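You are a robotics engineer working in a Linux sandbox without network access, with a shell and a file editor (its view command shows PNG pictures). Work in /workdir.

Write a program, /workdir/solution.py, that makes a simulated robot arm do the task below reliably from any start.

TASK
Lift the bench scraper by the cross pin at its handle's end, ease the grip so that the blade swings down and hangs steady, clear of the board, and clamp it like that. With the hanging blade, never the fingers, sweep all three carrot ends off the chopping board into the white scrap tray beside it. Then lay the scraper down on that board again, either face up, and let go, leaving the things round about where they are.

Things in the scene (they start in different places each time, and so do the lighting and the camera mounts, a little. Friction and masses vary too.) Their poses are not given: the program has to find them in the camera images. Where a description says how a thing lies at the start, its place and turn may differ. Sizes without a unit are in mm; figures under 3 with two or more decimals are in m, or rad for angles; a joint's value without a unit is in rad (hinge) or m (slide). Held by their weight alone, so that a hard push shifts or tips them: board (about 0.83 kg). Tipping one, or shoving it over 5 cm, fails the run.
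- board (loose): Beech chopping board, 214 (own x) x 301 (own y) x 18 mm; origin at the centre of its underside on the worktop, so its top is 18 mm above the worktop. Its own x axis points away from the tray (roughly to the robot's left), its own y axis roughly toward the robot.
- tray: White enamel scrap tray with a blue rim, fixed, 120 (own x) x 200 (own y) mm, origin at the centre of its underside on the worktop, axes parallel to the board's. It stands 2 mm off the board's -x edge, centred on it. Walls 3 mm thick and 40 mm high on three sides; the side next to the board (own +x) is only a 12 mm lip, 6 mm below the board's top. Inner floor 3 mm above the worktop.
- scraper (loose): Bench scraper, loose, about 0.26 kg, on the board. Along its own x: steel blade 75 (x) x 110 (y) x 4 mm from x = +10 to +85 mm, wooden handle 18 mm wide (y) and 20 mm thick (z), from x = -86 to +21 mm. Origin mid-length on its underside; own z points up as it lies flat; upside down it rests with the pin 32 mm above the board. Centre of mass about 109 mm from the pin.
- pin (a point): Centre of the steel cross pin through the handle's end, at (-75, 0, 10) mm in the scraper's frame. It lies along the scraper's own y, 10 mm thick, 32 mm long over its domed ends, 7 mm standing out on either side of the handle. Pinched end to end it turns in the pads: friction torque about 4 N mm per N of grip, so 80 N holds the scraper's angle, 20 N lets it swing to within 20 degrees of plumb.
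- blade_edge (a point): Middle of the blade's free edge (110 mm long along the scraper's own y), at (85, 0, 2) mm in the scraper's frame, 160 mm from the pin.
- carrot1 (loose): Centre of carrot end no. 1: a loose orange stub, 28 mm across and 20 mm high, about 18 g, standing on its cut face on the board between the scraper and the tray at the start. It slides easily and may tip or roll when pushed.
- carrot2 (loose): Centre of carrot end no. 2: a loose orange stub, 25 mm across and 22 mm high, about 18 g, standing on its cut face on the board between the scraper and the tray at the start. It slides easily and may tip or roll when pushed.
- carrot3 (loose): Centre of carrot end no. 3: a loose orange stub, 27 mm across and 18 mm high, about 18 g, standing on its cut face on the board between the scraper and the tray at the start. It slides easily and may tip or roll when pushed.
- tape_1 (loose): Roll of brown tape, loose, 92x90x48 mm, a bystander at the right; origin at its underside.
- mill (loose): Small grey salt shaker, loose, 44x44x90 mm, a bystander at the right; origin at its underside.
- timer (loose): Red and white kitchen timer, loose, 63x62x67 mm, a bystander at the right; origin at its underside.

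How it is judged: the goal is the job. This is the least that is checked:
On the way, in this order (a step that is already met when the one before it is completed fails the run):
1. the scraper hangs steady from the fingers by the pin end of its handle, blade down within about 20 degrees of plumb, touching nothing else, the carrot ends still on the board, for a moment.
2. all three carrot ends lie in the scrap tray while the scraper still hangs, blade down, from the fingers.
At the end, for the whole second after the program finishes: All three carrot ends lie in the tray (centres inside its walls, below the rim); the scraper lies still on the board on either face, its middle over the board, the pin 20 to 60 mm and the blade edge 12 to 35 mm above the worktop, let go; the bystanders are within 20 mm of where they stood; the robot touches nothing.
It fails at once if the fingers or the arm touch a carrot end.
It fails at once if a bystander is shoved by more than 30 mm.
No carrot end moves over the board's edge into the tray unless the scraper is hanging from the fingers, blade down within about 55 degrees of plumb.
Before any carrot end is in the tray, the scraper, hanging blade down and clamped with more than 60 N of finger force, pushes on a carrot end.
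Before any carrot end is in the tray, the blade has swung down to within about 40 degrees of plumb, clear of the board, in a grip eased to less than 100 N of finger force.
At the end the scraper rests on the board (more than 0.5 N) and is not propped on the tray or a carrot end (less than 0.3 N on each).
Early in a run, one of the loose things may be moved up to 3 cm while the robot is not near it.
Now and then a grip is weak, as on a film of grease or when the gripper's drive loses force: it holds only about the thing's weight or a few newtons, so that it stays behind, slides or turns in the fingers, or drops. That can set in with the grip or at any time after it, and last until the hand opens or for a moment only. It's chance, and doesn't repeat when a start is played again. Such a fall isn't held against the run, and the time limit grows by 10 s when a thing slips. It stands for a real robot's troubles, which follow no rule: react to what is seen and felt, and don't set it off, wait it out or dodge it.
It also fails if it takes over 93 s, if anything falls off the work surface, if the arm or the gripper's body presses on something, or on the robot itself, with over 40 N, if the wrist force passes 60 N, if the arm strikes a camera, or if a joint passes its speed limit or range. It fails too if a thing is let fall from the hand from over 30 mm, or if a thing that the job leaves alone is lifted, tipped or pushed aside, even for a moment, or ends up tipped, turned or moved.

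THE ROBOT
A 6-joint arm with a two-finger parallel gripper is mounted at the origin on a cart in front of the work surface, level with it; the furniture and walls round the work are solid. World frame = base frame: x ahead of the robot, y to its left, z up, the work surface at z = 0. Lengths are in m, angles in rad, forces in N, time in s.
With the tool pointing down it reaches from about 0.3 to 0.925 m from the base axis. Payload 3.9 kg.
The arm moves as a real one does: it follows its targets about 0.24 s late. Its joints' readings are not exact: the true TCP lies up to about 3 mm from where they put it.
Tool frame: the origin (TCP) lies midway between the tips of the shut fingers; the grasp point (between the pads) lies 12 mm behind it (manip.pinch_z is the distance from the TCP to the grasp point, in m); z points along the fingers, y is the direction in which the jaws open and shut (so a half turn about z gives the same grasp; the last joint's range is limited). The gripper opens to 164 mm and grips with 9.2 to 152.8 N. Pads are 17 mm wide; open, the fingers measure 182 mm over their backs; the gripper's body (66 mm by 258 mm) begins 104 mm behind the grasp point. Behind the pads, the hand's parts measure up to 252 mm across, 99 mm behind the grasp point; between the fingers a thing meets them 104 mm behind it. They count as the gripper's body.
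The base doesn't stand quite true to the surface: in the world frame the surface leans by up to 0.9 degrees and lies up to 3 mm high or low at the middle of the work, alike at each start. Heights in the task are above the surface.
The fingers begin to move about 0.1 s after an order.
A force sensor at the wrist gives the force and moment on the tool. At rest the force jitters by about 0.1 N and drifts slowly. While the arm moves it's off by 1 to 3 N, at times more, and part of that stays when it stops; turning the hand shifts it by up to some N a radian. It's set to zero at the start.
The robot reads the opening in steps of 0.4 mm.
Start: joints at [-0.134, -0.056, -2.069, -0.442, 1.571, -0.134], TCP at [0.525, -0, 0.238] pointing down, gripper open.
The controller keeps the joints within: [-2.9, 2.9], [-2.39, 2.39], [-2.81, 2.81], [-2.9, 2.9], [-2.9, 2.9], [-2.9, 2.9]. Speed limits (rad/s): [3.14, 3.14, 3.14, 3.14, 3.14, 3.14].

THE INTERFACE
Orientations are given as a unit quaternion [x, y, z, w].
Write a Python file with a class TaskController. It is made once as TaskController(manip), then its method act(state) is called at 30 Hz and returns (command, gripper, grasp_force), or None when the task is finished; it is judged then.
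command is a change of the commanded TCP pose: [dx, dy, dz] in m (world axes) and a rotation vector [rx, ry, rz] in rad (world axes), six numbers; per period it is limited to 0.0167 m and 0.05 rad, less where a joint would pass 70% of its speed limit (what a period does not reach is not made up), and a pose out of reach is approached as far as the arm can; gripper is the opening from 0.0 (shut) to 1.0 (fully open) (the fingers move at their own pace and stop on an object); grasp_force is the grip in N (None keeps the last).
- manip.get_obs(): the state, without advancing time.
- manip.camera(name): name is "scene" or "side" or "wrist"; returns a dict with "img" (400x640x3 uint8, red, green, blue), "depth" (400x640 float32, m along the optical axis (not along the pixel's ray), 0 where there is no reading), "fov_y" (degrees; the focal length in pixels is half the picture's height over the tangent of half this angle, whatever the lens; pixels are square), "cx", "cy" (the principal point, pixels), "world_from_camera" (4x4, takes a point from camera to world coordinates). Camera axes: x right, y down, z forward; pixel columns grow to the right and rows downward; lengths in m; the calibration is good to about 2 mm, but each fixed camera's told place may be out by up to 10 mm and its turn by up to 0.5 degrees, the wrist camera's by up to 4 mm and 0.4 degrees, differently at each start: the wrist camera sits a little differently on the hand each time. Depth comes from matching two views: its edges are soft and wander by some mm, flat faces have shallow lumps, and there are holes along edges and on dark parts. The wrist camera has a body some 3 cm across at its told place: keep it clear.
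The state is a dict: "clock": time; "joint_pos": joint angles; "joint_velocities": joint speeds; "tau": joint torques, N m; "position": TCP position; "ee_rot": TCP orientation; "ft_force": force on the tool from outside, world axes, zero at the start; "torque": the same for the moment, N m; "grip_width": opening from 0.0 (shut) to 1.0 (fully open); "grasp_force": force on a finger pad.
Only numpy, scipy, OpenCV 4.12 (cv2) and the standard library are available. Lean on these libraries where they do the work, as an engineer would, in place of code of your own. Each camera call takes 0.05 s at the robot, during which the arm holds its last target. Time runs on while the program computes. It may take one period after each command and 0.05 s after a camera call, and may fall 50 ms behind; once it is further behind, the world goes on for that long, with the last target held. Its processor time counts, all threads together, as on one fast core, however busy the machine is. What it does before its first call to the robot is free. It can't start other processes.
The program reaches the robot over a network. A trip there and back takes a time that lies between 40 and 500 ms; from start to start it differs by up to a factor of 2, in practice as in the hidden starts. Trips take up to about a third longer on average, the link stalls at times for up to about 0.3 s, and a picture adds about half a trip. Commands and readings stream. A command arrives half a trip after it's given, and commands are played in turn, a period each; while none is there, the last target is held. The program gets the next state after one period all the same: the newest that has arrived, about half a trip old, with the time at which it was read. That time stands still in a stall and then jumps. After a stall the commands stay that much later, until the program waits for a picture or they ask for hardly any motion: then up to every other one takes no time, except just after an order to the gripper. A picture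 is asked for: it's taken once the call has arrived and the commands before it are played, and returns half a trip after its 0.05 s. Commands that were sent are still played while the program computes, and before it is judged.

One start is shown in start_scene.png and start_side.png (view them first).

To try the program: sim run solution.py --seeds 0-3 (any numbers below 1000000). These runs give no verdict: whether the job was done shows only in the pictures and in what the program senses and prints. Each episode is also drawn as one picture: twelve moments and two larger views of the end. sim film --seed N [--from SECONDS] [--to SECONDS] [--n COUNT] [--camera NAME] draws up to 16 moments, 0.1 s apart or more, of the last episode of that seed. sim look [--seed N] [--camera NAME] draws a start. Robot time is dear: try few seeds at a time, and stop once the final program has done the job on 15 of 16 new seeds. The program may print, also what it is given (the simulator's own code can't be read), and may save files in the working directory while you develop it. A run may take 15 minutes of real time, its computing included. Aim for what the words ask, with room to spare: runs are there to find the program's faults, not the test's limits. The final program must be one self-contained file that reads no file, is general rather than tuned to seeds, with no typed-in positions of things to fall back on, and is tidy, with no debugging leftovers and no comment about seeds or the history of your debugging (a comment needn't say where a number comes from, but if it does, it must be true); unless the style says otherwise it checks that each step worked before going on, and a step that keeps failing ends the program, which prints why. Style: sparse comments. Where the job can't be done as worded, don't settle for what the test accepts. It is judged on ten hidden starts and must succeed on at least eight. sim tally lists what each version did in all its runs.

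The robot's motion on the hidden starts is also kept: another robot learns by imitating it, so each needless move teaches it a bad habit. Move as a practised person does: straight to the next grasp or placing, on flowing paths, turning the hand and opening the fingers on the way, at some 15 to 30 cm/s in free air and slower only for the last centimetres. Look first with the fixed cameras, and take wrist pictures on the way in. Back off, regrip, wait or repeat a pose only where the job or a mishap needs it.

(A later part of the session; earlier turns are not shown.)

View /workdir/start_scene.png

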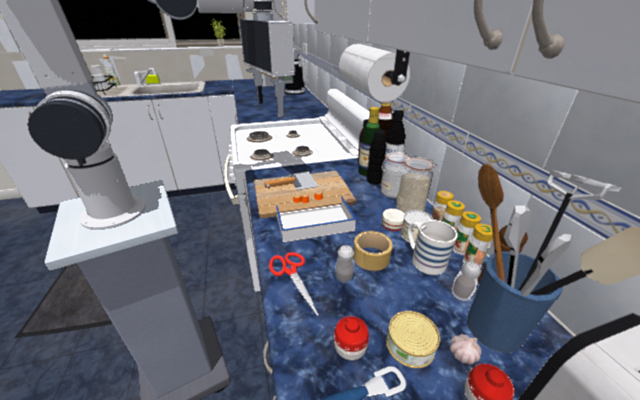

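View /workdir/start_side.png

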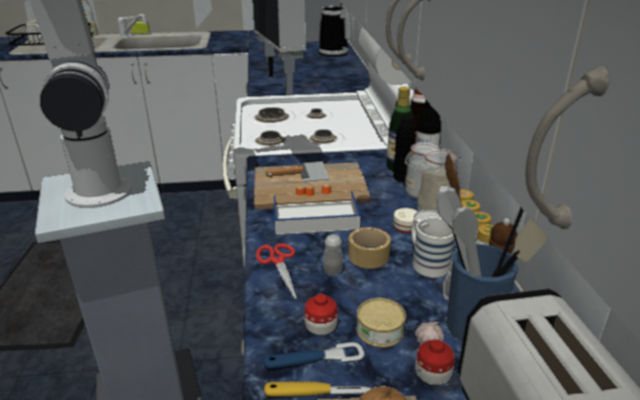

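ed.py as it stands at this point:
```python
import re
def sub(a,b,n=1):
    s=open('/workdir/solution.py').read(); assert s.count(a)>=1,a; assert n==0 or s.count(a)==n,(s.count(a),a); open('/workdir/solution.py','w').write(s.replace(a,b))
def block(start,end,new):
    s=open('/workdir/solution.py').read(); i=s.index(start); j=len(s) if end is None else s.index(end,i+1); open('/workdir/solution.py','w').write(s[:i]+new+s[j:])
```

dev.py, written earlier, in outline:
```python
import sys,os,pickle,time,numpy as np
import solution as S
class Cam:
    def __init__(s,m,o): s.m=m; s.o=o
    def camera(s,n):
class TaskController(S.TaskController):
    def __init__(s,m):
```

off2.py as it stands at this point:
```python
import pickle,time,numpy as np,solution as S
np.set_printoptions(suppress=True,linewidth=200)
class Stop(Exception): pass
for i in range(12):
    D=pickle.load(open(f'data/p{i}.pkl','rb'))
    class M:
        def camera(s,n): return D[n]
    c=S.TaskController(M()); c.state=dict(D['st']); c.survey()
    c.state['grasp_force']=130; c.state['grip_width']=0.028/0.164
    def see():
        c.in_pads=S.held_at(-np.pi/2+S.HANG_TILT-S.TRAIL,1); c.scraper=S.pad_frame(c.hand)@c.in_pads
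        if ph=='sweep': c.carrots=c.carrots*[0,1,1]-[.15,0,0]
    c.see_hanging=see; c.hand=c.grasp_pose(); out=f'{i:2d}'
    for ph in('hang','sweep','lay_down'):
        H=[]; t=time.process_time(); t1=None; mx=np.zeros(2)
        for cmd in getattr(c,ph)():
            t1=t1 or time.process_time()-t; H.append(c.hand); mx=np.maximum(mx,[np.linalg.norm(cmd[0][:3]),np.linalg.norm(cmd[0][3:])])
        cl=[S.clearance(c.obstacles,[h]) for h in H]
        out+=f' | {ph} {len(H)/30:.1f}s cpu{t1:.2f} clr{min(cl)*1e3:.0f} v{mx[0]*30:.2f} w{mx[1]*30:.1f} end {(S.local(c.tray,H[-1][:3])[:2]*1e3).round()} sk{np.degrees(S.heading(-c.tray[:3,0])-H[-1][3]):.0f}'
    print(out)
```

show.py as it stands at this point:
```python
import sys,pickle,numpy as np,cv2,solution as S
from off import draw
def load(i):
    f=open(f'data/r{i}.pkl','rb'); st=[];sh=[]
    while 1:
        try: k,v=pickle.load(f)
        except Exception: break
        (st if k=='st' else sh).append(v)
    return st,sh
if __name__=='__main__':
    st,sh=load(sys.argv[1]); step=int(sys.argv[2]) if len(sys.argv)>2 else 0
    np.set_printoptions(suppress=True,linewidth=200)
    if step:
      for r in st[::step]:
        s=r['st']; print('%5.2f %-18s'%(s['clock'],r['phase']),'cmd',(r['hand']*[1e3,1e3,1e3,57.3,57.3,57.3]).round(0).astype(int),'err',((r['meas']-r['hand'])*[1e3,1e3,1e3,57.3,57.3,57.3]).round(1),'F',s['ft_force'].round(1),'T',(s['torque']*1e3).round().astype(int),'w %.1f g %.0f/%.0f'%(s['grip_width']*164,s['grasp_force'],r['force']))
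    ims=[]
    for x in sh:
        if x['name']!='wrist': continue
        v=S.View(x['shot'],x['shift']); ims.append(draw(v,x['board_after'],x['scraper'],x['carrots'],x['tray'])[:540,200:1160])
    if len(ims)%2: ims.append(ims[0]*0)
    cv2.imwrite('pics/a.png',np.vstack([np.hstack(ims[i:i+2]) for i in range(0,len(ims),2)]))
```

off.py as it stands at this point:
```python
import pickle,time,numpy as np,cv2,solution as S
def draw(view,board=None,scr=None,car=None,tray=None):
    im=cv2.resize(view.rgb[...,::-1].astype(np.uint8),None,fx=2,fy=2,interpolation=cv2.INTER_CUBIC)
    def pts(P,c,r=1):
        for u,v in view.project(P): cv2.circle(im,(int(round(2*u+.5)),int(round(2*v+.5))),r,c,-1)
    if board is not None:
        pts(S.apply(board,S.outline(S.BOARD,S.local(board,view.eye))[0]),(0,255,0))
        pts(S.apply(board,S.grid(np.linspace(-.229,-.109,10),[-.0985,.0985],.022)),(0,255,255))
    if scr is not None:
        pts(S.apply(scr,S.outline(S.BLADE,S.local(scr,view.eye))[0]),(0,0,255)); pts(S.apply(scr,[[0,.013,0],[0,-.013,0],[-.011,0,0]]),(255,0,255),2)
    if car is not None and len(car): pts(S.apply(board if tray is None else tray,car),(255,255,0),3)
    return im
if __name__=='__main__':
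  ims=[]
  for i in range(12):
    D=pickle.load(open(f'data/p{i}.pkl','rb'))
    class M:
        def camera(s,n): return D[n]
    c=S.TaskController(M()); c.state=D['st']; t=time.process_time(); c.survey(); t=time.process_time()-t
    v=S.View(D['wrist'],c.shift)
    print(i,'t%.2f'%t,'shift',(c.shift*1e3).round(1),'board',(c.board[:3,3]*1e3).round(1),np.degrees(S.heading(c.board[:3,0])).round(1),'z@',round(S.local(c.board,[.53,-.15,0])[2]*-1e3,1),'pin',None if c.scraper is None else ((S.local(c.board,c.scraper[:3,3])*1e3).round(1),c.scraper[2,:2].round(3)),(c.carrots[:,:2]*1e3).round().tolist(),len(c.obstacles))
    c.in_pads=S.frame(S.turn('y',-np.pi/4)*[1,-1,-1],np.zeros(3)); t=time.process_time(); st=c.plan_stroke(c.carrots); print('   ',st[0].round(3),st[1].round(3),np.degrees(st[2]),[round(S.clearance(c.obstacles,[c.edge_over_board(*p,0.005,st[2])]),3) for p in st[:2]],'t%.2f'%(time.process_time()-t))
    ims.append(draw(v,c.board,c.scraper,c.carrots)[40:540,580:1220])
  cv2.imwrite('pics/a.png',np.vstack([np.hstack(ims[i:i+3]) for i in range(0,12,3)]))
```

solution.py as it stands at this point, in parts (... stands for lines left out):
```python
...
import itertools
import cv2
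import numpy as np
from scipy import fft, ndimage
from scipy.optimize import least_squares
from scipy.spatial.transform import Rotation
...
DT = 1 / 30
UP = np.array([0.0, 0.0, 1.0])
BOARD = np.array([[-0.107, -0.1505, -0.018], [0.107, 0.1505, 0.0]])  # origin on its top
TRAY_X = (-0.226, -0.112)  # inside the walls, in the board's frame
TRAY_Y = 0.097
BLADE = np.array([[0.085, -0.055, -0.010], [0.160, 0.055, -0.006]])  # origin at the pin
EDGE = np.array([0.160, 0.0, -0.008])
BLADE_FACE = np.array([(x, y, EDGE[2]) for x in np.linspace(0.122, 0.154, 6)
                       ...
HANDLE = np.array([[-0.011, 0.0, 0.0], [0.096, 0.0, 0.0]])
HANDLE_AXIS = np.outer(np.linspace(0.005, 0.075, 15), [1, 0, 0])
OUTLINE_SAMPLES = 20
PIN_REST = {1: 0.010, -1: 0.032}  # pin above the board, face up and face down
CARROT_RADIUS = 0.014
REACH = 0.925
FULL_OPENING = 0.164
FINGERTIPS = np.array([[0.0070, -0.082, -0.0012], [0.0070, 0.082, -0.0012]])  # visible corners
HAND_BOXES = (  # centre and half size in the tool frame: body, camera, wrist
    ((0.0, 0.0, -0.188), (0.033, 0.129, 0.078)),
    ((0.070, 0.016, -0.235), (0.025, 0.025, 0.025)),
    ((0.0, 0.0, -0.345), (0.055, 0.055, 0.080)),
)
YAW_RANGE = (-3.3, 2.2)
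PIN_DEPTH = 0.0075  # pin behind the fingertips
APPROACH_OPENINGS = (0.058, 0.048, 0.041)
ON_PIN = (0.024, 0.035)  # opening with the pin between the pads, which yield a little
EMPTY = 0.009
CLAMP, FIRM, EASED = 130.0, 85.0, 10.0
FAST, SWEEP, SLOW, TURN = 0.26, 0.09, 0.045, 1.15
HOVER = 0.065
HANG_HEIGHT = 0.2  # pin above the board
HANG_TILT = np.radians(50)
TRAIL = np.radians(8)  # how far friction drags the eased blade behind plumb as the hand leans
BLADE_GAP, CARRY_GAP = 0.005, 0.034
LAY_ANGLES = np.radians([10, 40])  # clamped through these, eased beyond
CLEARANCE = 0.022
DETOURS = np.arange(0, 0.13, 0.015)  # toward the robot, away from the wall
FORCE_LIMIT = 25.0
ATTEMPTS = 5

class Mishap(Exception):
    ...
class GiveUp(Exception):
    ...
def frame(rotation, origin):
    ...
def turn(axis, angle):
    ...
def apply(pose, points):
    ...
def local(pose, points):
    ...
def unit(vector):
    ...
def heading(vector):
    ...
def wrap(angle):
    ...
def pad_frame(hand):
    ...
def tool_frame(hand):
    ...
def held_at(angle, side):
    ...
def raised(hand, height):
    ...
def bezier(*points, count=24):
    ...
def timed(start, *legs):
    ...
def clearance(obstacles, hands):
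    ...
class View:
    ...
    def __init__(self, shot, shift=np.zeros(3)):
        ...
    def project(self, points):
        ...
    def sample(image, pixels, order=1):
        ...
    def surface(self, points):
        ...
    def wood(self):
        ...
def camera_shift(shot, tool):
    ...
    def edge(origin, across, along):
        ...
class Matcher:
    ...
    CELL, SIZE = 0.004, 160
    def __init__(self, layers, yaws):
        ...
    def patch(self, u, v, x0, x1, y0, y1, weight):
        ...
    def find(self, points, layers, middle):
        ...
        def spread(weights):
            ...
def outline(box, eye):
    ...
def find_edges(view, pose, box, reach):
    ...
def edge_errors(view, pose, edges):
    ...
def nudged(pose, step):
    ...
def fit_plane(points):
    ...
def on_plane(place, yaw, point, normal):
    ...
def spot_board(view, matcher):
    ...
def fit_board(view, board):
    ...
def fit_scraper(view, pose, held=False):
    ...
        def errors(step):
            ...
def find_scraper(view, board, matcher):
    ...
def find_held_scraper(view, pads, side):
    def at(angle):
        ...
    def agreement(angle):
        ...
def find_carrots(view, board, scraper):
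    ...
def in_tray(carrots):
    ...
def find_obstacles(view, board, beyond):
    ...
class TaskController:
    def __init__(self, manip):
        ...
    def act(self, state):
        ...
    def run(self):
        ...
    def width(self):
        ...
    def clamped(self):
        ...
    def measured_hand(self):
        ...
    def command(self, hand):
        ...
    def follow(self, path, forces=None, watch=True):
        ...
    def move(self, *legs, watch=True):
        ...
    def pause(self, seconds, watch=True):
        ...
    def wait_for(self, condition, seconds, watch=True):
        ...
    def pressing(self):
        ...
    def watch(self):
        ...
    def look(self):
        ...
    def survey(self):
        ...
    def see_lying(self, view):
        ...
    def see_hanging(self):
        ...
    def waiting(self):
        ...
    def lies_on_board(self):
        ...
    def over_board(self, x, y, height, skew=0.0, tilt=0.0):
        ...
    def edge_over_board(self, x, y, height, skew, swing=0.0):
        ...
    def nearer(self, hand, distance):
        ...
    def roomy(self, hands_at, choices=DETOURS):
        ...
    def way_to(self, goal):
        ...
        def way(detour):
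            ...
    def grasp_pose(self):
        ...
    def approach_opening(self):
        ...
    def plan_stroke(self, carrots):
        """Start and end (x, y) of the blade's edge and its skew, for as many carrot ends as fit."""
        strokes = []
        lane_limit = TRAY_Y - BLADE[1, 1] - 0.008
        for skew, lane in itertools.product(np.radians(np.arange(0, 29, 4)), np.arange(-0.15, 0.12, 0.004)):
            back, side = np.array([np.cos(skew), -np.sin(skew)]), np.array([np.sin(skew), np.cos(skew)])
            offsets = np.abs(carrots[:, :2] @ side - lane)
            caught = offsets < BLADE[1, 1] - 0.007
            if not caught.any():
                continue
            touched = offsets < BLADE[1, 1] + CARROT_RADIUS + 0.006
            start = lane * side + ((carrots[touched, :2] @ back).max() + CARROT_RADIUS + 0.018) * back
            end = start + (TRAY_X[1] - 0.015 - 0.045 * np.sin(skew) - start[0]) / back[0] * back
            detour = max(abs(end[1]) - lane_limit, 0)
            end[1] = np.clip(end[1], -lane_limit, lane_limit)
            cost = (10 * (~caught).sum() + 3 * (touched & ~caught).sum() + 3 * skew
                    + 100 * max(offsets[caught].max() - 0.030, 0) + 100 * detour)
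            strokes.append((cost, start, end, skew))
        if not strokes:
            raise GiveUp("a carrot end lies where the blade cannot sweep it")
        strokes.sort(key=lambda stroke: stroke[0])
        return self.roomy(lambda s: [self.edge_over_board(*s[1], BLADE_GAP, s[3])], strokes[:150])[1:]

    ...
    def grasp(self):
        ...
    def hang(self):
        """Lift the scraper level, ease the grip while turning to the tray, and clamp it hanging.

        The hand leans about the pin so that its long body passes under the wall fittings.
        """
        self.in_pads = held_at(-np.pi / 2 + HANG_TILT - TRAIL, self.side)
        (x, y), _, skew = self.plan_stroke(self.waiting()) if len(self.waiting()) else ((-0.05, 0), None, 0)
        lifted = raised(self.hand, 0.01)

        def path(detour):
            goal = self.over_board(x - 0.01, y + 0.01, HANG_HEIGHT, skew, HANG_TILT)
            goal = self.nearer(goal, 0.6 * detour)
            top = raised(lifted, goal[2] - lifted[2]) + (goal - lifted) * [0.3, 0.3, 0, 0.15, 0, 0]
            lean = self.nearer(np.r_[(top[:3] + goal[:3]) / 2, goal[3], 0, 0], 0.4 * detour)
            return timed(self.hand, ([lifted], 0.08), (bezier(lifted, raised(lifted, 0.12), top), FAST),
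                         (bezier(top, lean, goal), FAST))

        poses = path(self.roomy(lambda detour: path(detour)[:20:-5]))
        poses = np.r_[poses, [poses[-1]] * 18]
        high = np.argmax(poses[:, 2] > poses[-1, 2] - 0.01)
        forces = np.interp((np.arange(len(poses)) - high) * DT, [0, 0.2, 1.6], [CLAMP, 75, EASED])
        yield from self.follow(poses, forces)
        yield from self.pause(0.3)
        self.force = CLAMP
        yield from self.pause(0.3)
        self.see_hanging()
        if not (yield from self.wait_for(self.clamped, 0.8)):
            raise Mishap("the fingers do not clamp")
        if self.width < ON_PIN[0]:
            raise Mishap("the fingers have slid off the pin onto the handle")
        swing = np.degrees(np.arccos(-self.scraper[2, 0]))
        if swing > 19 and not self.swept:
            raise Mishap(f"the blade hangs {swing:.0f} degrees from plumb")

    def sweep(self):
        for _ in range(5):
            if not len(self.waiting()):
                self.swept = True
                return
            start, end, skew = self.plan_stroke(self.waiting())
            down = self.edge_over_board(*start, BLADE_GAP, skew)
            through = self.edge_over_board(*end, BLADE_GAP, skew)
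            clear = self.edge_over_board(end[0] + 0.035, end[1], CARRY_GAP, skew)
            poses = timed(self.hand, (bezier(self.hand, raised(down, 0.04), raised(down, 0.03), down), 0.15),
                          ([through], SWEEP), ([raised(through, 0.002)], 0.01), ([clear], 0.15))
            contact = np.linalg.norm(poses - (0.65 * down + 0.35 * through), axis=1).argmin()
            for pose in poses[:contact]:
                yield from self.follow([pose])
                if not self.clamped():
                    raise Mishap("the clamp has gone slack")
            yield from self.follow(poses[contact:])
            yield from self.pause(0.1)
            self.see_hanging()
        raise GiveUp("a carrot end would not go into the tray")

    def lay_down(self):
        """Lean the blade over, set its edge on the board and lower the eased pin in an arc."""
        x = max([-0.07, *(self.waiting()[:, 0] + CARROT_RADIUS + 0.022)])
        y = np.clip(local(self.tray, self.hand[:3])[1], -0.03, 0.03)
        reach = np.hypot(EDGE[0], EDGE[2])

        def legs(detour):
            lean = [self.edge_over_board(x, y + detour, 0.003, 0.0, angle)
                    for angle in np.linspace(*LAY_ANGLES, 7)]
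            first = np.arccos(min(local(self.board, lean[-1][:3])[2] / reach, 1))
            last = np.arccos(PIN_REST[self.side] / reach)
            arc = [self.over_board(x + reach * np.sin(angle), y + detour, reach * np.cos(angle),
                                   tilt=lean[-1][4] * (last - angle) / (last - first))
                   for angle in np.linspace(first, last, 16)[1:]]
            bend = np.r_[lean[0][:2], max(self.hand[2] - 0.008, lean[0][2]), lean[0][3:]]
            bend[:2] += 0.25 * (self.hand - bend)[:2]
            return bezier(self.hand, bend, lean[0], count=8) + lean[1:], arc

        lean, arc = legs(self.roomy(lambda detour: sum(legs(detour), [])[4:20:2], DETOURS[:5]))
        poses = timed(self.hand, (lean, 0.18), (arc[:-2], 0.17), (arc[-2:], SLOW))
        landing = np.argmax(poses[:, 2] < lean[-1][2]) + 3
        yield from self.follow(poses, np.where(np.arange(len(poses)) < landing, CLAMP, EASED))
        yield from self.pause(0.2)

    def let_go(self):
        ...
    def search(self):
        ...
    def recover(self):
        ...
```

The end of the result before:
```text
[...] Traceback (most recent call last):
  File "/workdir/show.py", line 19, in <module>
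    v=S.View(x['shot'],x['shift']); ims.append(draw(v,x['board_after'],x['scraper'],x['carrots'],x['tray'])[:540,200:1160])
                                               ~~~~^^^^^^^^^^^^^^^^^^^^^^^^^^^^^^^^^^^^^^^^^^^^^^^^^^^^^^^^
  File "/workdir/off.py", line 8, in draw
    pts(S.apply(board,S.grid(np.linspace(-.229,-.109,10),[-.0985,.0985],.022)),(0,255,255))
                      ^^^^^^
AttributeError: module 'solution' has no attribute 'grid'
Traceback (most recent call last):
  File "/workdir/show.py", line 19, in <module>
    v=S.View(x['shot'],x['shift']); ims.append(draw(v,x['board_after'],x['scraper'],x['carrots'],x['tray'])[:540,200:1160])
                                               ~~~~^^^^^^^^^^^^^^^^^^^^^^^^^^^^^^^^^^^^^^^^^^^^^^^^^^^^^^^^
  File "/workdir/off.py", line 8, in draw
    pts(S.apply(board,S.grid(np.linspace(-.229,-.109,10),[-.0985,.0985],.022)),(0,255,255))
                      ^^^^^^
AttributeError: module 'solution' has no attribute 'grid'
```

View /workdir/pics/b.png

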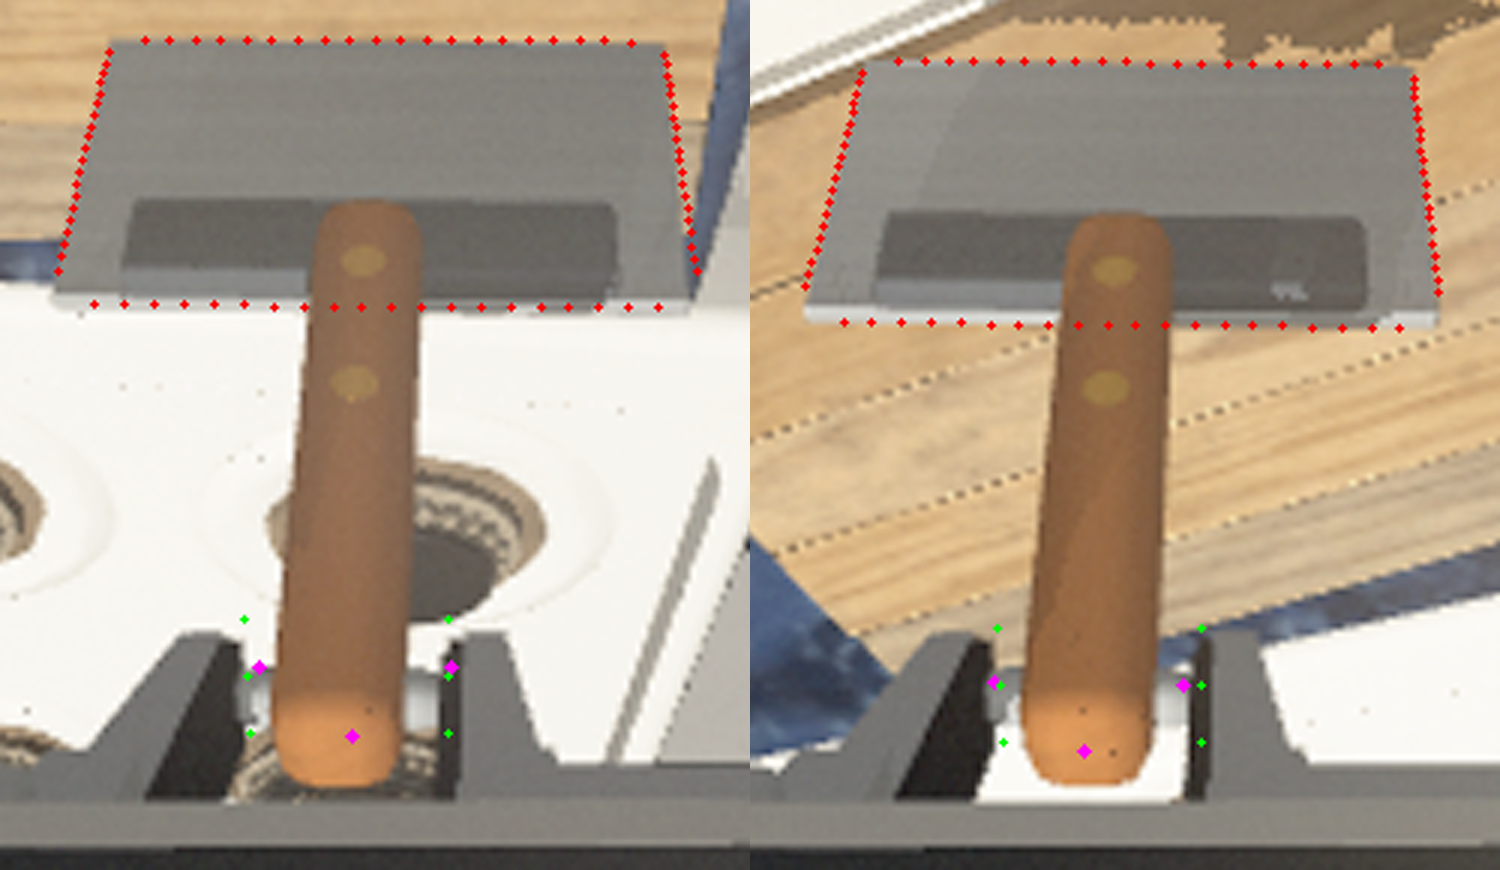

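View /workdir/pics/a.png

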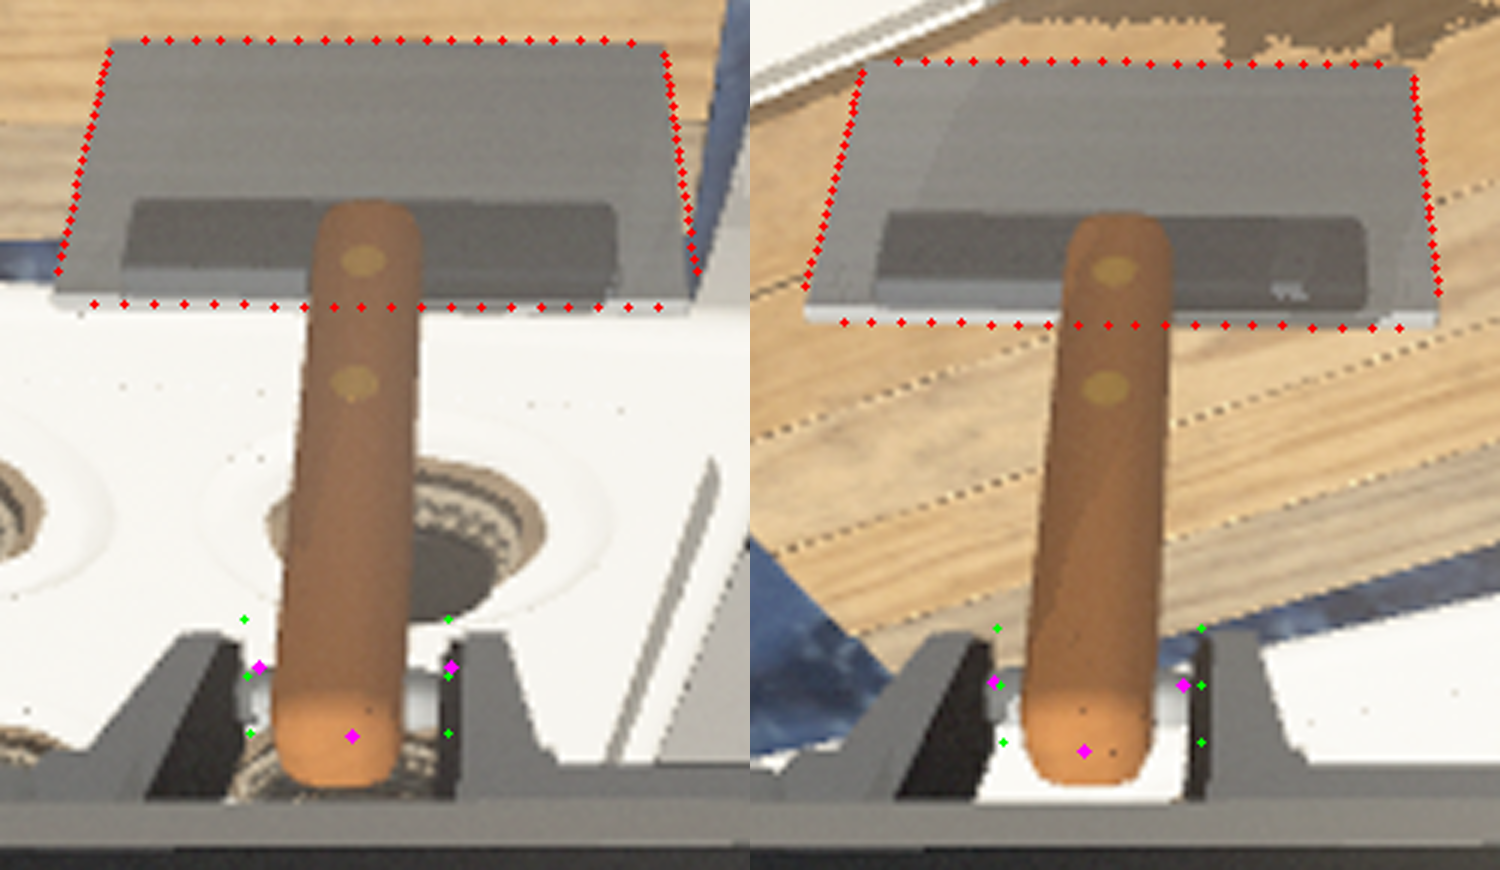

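```bash
cd /workdir; cat > e3.py <<'E'
from ed import *
sub("BLADE_GAP, CARRY_GAP = 0.005, 0.034","BLADE_GAP, CARRY_GAP = 0.006, 0.036")
sub("TRAY_X[1] - 0.015 - 0.045","TRAY_X[1] - 0.021 - 0.045")
sub("end[0] + 0.035, end[1], CARRY_GAP","end[0] + 0.04, end[1], CARRY_GAP")
sub("""            lean = self.nearer(np.r_""","""            top = self.nearer(top, detour * max(np.cos(top[3] - goal[3]), 0))
            lean = self.nearer(np.r_""")
block("""        self.see_hanging()
        if not (yield from self.wait_for(self.clamped, 0.8)):""","    def lay_down(",'''        yield from self.check_hold()
        swing = np.degrees(np.arccos(-self.scraper[2, 0]))
        if swing > 19 and not self.swept:
            raise Mishap(f"the blade hangs {swing:.0f} degrees from plumb")

    def check_hold(self):
        self.see_hanging()
        if not (yield from self.wait_for(self.clamped, 0.8)):
            raise Mishap("the fingers do not clamp")
        x, _, z = self.in_pads[:3, 3]
        if self.width < ON_PIN[0] or abs(x) > 0.007 or z > PIN_DEPTH - 0.002:
            raise Mishap("the pin has slid to the edge of the pads")

    def sweep(self):
        for _ in range(6):
            if not len(self.waiting()):
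                self.swept = True
                return
            if (yield from self.stroke()):
                yield from self.pause(0.1)
                self.see_hanging()
            else:
                print(f"{self.state['clock']:.1f} s: the clamp went slack")
                yield from self.pause(0.4)
                yield from self.check_hold()
        raise GiveUp("a carrot end would not go into the tray")

    def stroke(self):
        """One push to the tray; stops short and returns False if the clamp fails on the way in."""
        start, end, skew = self.plan_stroke(self.waiting())
        down = self.edge_over_board(*start, BLADE_GAP, skew)
        through = self.edge_over_board(*end, BLADE_GAP, skew)
        clear = self.edge_over_board(end[0] + 0.04, end[1], CARRY_GAP, skew)
        way_in = bezier(self.hand, np.r_[down[:2], self.hand[2], down[3:]], raised(down, 0.025), down)
        poses = timed(self.hand, (way_in, 0.15), ([through], SWEEP), ([raised(through, 0.002)], 0.01),
                      ([clear], 0.15))
        contact = np.linalg.norm(poses - (0.7 * down + 0.3 * through), axis=1).argmin()
        for pose in poses[:contact]:
            if not self.clamped():
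                return False
            yield from self.follow([pose])
        yield from self.follow(poses[contact:])
        return True

''')
sub("""            lean = [self.edge_over_board(x, y + detour, 0.003, 0.0, angle)
                    for angle in np.linspace(*LAY_ANGLES, 7)]""","""            lean = [self.edge_over_board(x, y + detour, gap, 0.0, angle)
                    for gap, angle in zip(gaps, np.linspace(*LAY_ANGLES, 7))]""")
sub("""        reach = np.hypot(EDGE[0], EDGE[2])
""","""        reach = np.hypot(EDGE[0], EDGE[2])
        gaps = np.linspace(0.012, 0.002, 7) if self.clamped() else np.zeros(7)  # a slack blade is dragged
""")
E
python3 e3.py; sed -i 's/S.grid(np.linspace(-.229,-.109,10),\[-.0985,.0985\],.022)/[(x,y,.022) for x in np.linspace(-.229,-.109,10) for y in (-.0985,.0985)]/' off.py
cat > inj.py <<'E'
import dev
def make(phase,after,kind):
    class T(dev.TaskController):
        n=0; left=None
        def act(s,st):
            r=super().act(st)
            if r is None: return r
            if s.left is None and s.phase.startswith(phase):
                s.n+=1
                if s.n>after: s.left=12; print('%.1f INJECT'%st['clock'],kind,s.phase)
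            if s.left:
                if kind=='drop': s.left-=1; return r[0],0.038/0.164,r[2]
                if r[1]>0: s.left=0
                else: return r[0],r[1],9.2
            return r
    return T
E
mk(){ printf "import sys; sys.path.insert(0,'/workdir')\nimport inj\nTaskController=inj.make('$2',$3,'$4')\n" > i_$1.py; }
mk lift hang 1 drop; mk turn hang 55 drop; mk hang hang/pause 2 drop; mk sweep sweep 38 drop; mk weak hang/pause 2 weak; mk lay lay_down 18 drop
python3 off2.py | cut -c1-190; sim run i_hang.py --seeds 7; sim run i_sweep.py --seeds 8;  sim run i_weak.py --seeds 7; python3 show.py 4
```

View /workdir/pics/a.png

```text
 0 | hang 4.1s cpu0.08 clr23 v0.26 w1.1 end [-38.  29.] sk0 | sweep 2.5s cpu0.03 clr38 v0.15 w0.6 end [-101.    2.] sk0 | lay_down 2.5s cpu0.02 clr23 v0.18 w1.1 end [90. 17.] sk0
 1 | hang 4.0s cpu0.09 clr23 v0.26 w1.1 end [-32.  37.] sk16 | sweep 2.9s cpu0.03 clr21 v0.15 w0.4 end [-113.   29.] sk16 | lay_down 2.6s cpu0.02 clr36 v0.18 w1.1 end [90. 44.] sk0
 2 | hang 4.2s cpu0.11 clr26 v0.26 w1.2 end [-39.  32.] sk20 | sweep 2.9s cpu0.06 clr21 v0.15 w0.4 end [-116.   25.] sk20 | lay_down 2.6s cpu0.02 clr32 v0.18 w1.1 end [90. 40.] sk0
 3 | hang 3.8s cpu0.10 clr29 v0.26 w1.1 end [-36.  37.] sk0 | sweep 2.6s cpu0.03 clr35 v0.15 w0.5 end [-102.    2.] sk0 | lay_down 2.5s cpu0.02 clr28 v0.18 w1.1 end [90. 32.] sk0
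 4 | hang 3.8s cpu0.11 clr23 v0.26 w1.1 end [-35.  38.] sk0 | sweep 2.6s cpu0.03 clr27 v0.15 w0.5 end [-102.    2.] sk0 | lay_down 2.5s cpu0.02 clr28 v0.18 w1.1 end [90. 32.] sk0
 5 | hang 3.8s cpu0.11 clr30 v0.26 w1.1 end [-54.  41.] sk0 | sweep 2.4s cpu0.03 clr39 v0.15 w0.5 end [-102.    6.] sk0 | lay_down 2.5s cpu0.02 clr23 v0.18 w1.1 end [90. 21.] sk0
 6 | hang 4.0s cpu0.15 clr23 v0.26 w1.1 end [-39.  54.] sk4 | sweep 2.7s cpu0.03 clr16 v0.15 w0.4 end [-104.    8.] sk4 | lay_down 2.5s cpu0.02 clr26 v0.18 w1.1 end [90. 38.] sk0
 7 | hang 4.4s cpu0.20 clr21 v0.26 w1.2 end [-28.  69.] sk24 | sweep 3.2s cpu0.05 clr19 v0.15 w0.3 end [-119.   37.] sk24 | lay_down 2.7s cpu0.03 clr31 v0.18 w1.1 end [90. 75.] sk0
 8 | hang 4.1s cpu0.15 clr22 v0.26 w1.1 end [-33.  53.] sk12 | sweep 2.9s cpu0.03 clr25 v0.15 w0.3 end [-110.   17.] sk12 | lay_down 2.5s cpu0.02 clr26 v0.18 w1.1 end [90. 32.] sk0
 9 | hang 4.2s cpu0.15 clr22 v0.26 w1.2 end [-54.  41.] sk20 | sweep 2.7s cpu0.04 clr28 v0.15 w0.4 end [-117.   29.] sk20 | lay_down 2.6s cpu0.02 clr32 v0.18 w1.1 end [90. 44.] sk0
10 | hang 3.9s cpu0.06 clr23 v0.26 w1.1 end [-36.  27.] sk0 | sweep 2.5s cpu0.03 clr26 v0.15 w0.6 end [-102.    2.] sk0 | lay_down 2.5s cpu0.02 clr23 v0.18 w1.1 end [90. 16.] sk0
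11 | hang 3.8s cpu0.10 clr28 v0.26 w1.1 end [-37.  37.] sk0 | sweep 2.6s cpu0.03 clr23 v0.15 w0.5 end [-103.    2.] sk0 | lay_down 2.5s cpu0.02 clr22 v0.18 w1.1 end [90. 32.] sk0
seed 7: ran (27.73 s, 0.11 s of it while the program computed)
  peaks (forces smoothed over 0.04 s; joint_speed as a share of its limit): {'wrist_N': 4.38, 'joint_speed': 0.46}
  printed:
    /workdir/data/r5.pkl
    0.0 look cpu 0.51 pin [ 40.4 126.1   9.4] [ 0.01 -0.01  1.  ] pads None car [[-62, -36], [-80, -1], [-57, 40]] boardz 19.3
    1.8 look cpu 0.25 pin [ 41.4 127.9   9.9] [ 0.   -0.02  1.  ] pads None car [[-62, -34], [-78, 0], [-55, 40]] boardz 17.7
    7.8 INJECT drop hang/pause
    8.4 s: the blade is not to be seen below the fingers
    8.4 look cpu 0.09 pin None None pads [0. 0. 0.] car [[-62, -34], [-78, 0], [-55, 40]] boardz 17.7
    10.0 look cpu 0.07 pin None None pads None car [[-62, -34], [-78, 0], [-55, 40]] boardz 17.7
    12.7 look cpu 0.20 pin [-151.1  143.8   33.2] [-0.25  0.   -0.97] pads None car [[-61, -33], [-79, 2], [-57, 46]] boardz 17.7
    14.9 look cpu 0.22 pin [-152.3  140.6   32.9] [-0.25  0.01 -0.97] pads None car [[-66, -33], [-83, 2], [-63, 44]] boardz 17.0
    22.3 look cpu 0.29 pin [-27.4  63.7 201. ] [-0.97  0.01  0.23] pads [-1.9 -0.4  1.1] car [[-65, -37], [-59, 42], [-82, 0]] boardz 17.0
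    giving up: there is no room for the hand
    25.4 look cpu 0.33 pin [-95.9  30.8 193.4] [-1.   -0.01  0.05] pads [-1.6 -0.9  0.8] car [[-132, 61], [-136, 1], [-66, -37]] boardz 17.0
seed 7 drawn, picture: /workdir/pics/film_18_7.png
1 run
seed 8: ran (14.09 s)
  peaks (forces smoothed over 0.04 s; joint_speed as a share of its limit): {'wrist_N': 4.32, 'joint_speed': 0.32}
  printed:
    /workdir/data/r6.pkl
    0.0 look cpu 0.41 pin [ 73.5 101.3   9.9] [ 0.01 -0.01  1.  ] pads None car [[-85, -35], [-82, 38], [-83, -3]] boardz 15.2
    1.8 look cpu 0.18 pin [ 73.1 102.2  10.5] [ 0.   -0.01  1.  ] pads None car [[-82, -34], [-78, 39], [-79, -2]] boardz 15.3
    8.1 look cpu 0.13 pin [-52.1  46.8 201.1] [-1.    0.01 -0.07] pads [-1.7  0.2  0.7] car [[-84, -36], [-77, 38], [-81, -4]] boardz 15.3
    9.9 INJECT drop sweep/stroke
    11.0 s: the scraper slipped out of the fingers
    giving up: there is no room for the hand
    12.2 look cpu 0.26 pin [-229.4   51.1   31.8] [-0.16 -0.14 -0.98] pads None car [[-84, -36], [-77, 38], [-81, -4]] boardz 15.3
seed 8 drawn, picture: /workdir/pics/film_19_8.png
1 run
seed 7: ran (29.17 s, 0.08 s of it while the program computed)
  peaks (forces smoothed over 0.04 s; joint_speed as a share of its limit): {'wrist_N': 17.43, 'joint_speed': 0.59}
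  printed:
    /workdir/data/r7.pkl
    0.0 look cpu 0.51 pin [ 40.4 126.1   9.4] [ 0.01 -0.01  1.  ] pads None car [[-62, -36], [-80, -1], [-57, 40]] boardz 19.3
    1.9 look cpu 0.30 pin [ 41.2 128.2   9.9] [ 0.   -0.01  1.  ] pads None car [[-61, -35], [-55, 40], [-78, 0]] boardz 17.7
    7.9 INJECT weak hang/pause
    8.4 look cpu 0.14 pin [-26.5  70.5 199.4] [-1.   -0.01 -0.02] pads [0.7 0.1 0.4] car [[-63, -36], [-57, 39], [-82, 0]] boardz 17.7
    9.6 s: the fingers do not clamp
    10.1 look cpu 0.15 pin [-26.7  70.3 199.3] [-1.   -0.01 -0.02] pads [ 0.8 -0.1  0.4] car [[-63, -36], [-57, 39], [-82, -1]] boardz 17.7
    14.4 look cpu 0.16 pin [146.3  74.8  10.3] [-0.  0.  1.] pads None car [[-63, -36], [-57, 39], [-82, -1]] boardz 17.7
    20.0 look cpu 0.14 pin [-32.3  36.8 199.7] [-0.98  0.    0.18] pads [ 0.8 -0.3 -0.3] car [[-62, -35], [-57, 38], [-82, -1]] boardz 17.7
    23.1 look cpu 0.14 pin [-105.4    4.9  194.3] [-1.    0.    0.03] pads [-0.6 -0.3  0.4] car [[-136, -36], [-136, 41], [-132, -1]] boardz 17.7
    finished: 3 carrot ends seen in the tray, the scraper lies on the board
    27.3 look cpu 0.14 pin [90.3 62.3 10.4] [-0.01 -0.01  1.  ] pads None car [[-136, -36], [-136, 41], [-132, -1]] boardz 17.7
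seed 7 drawn, picture: /workdir/pics/film_20_7.png
1 run
```

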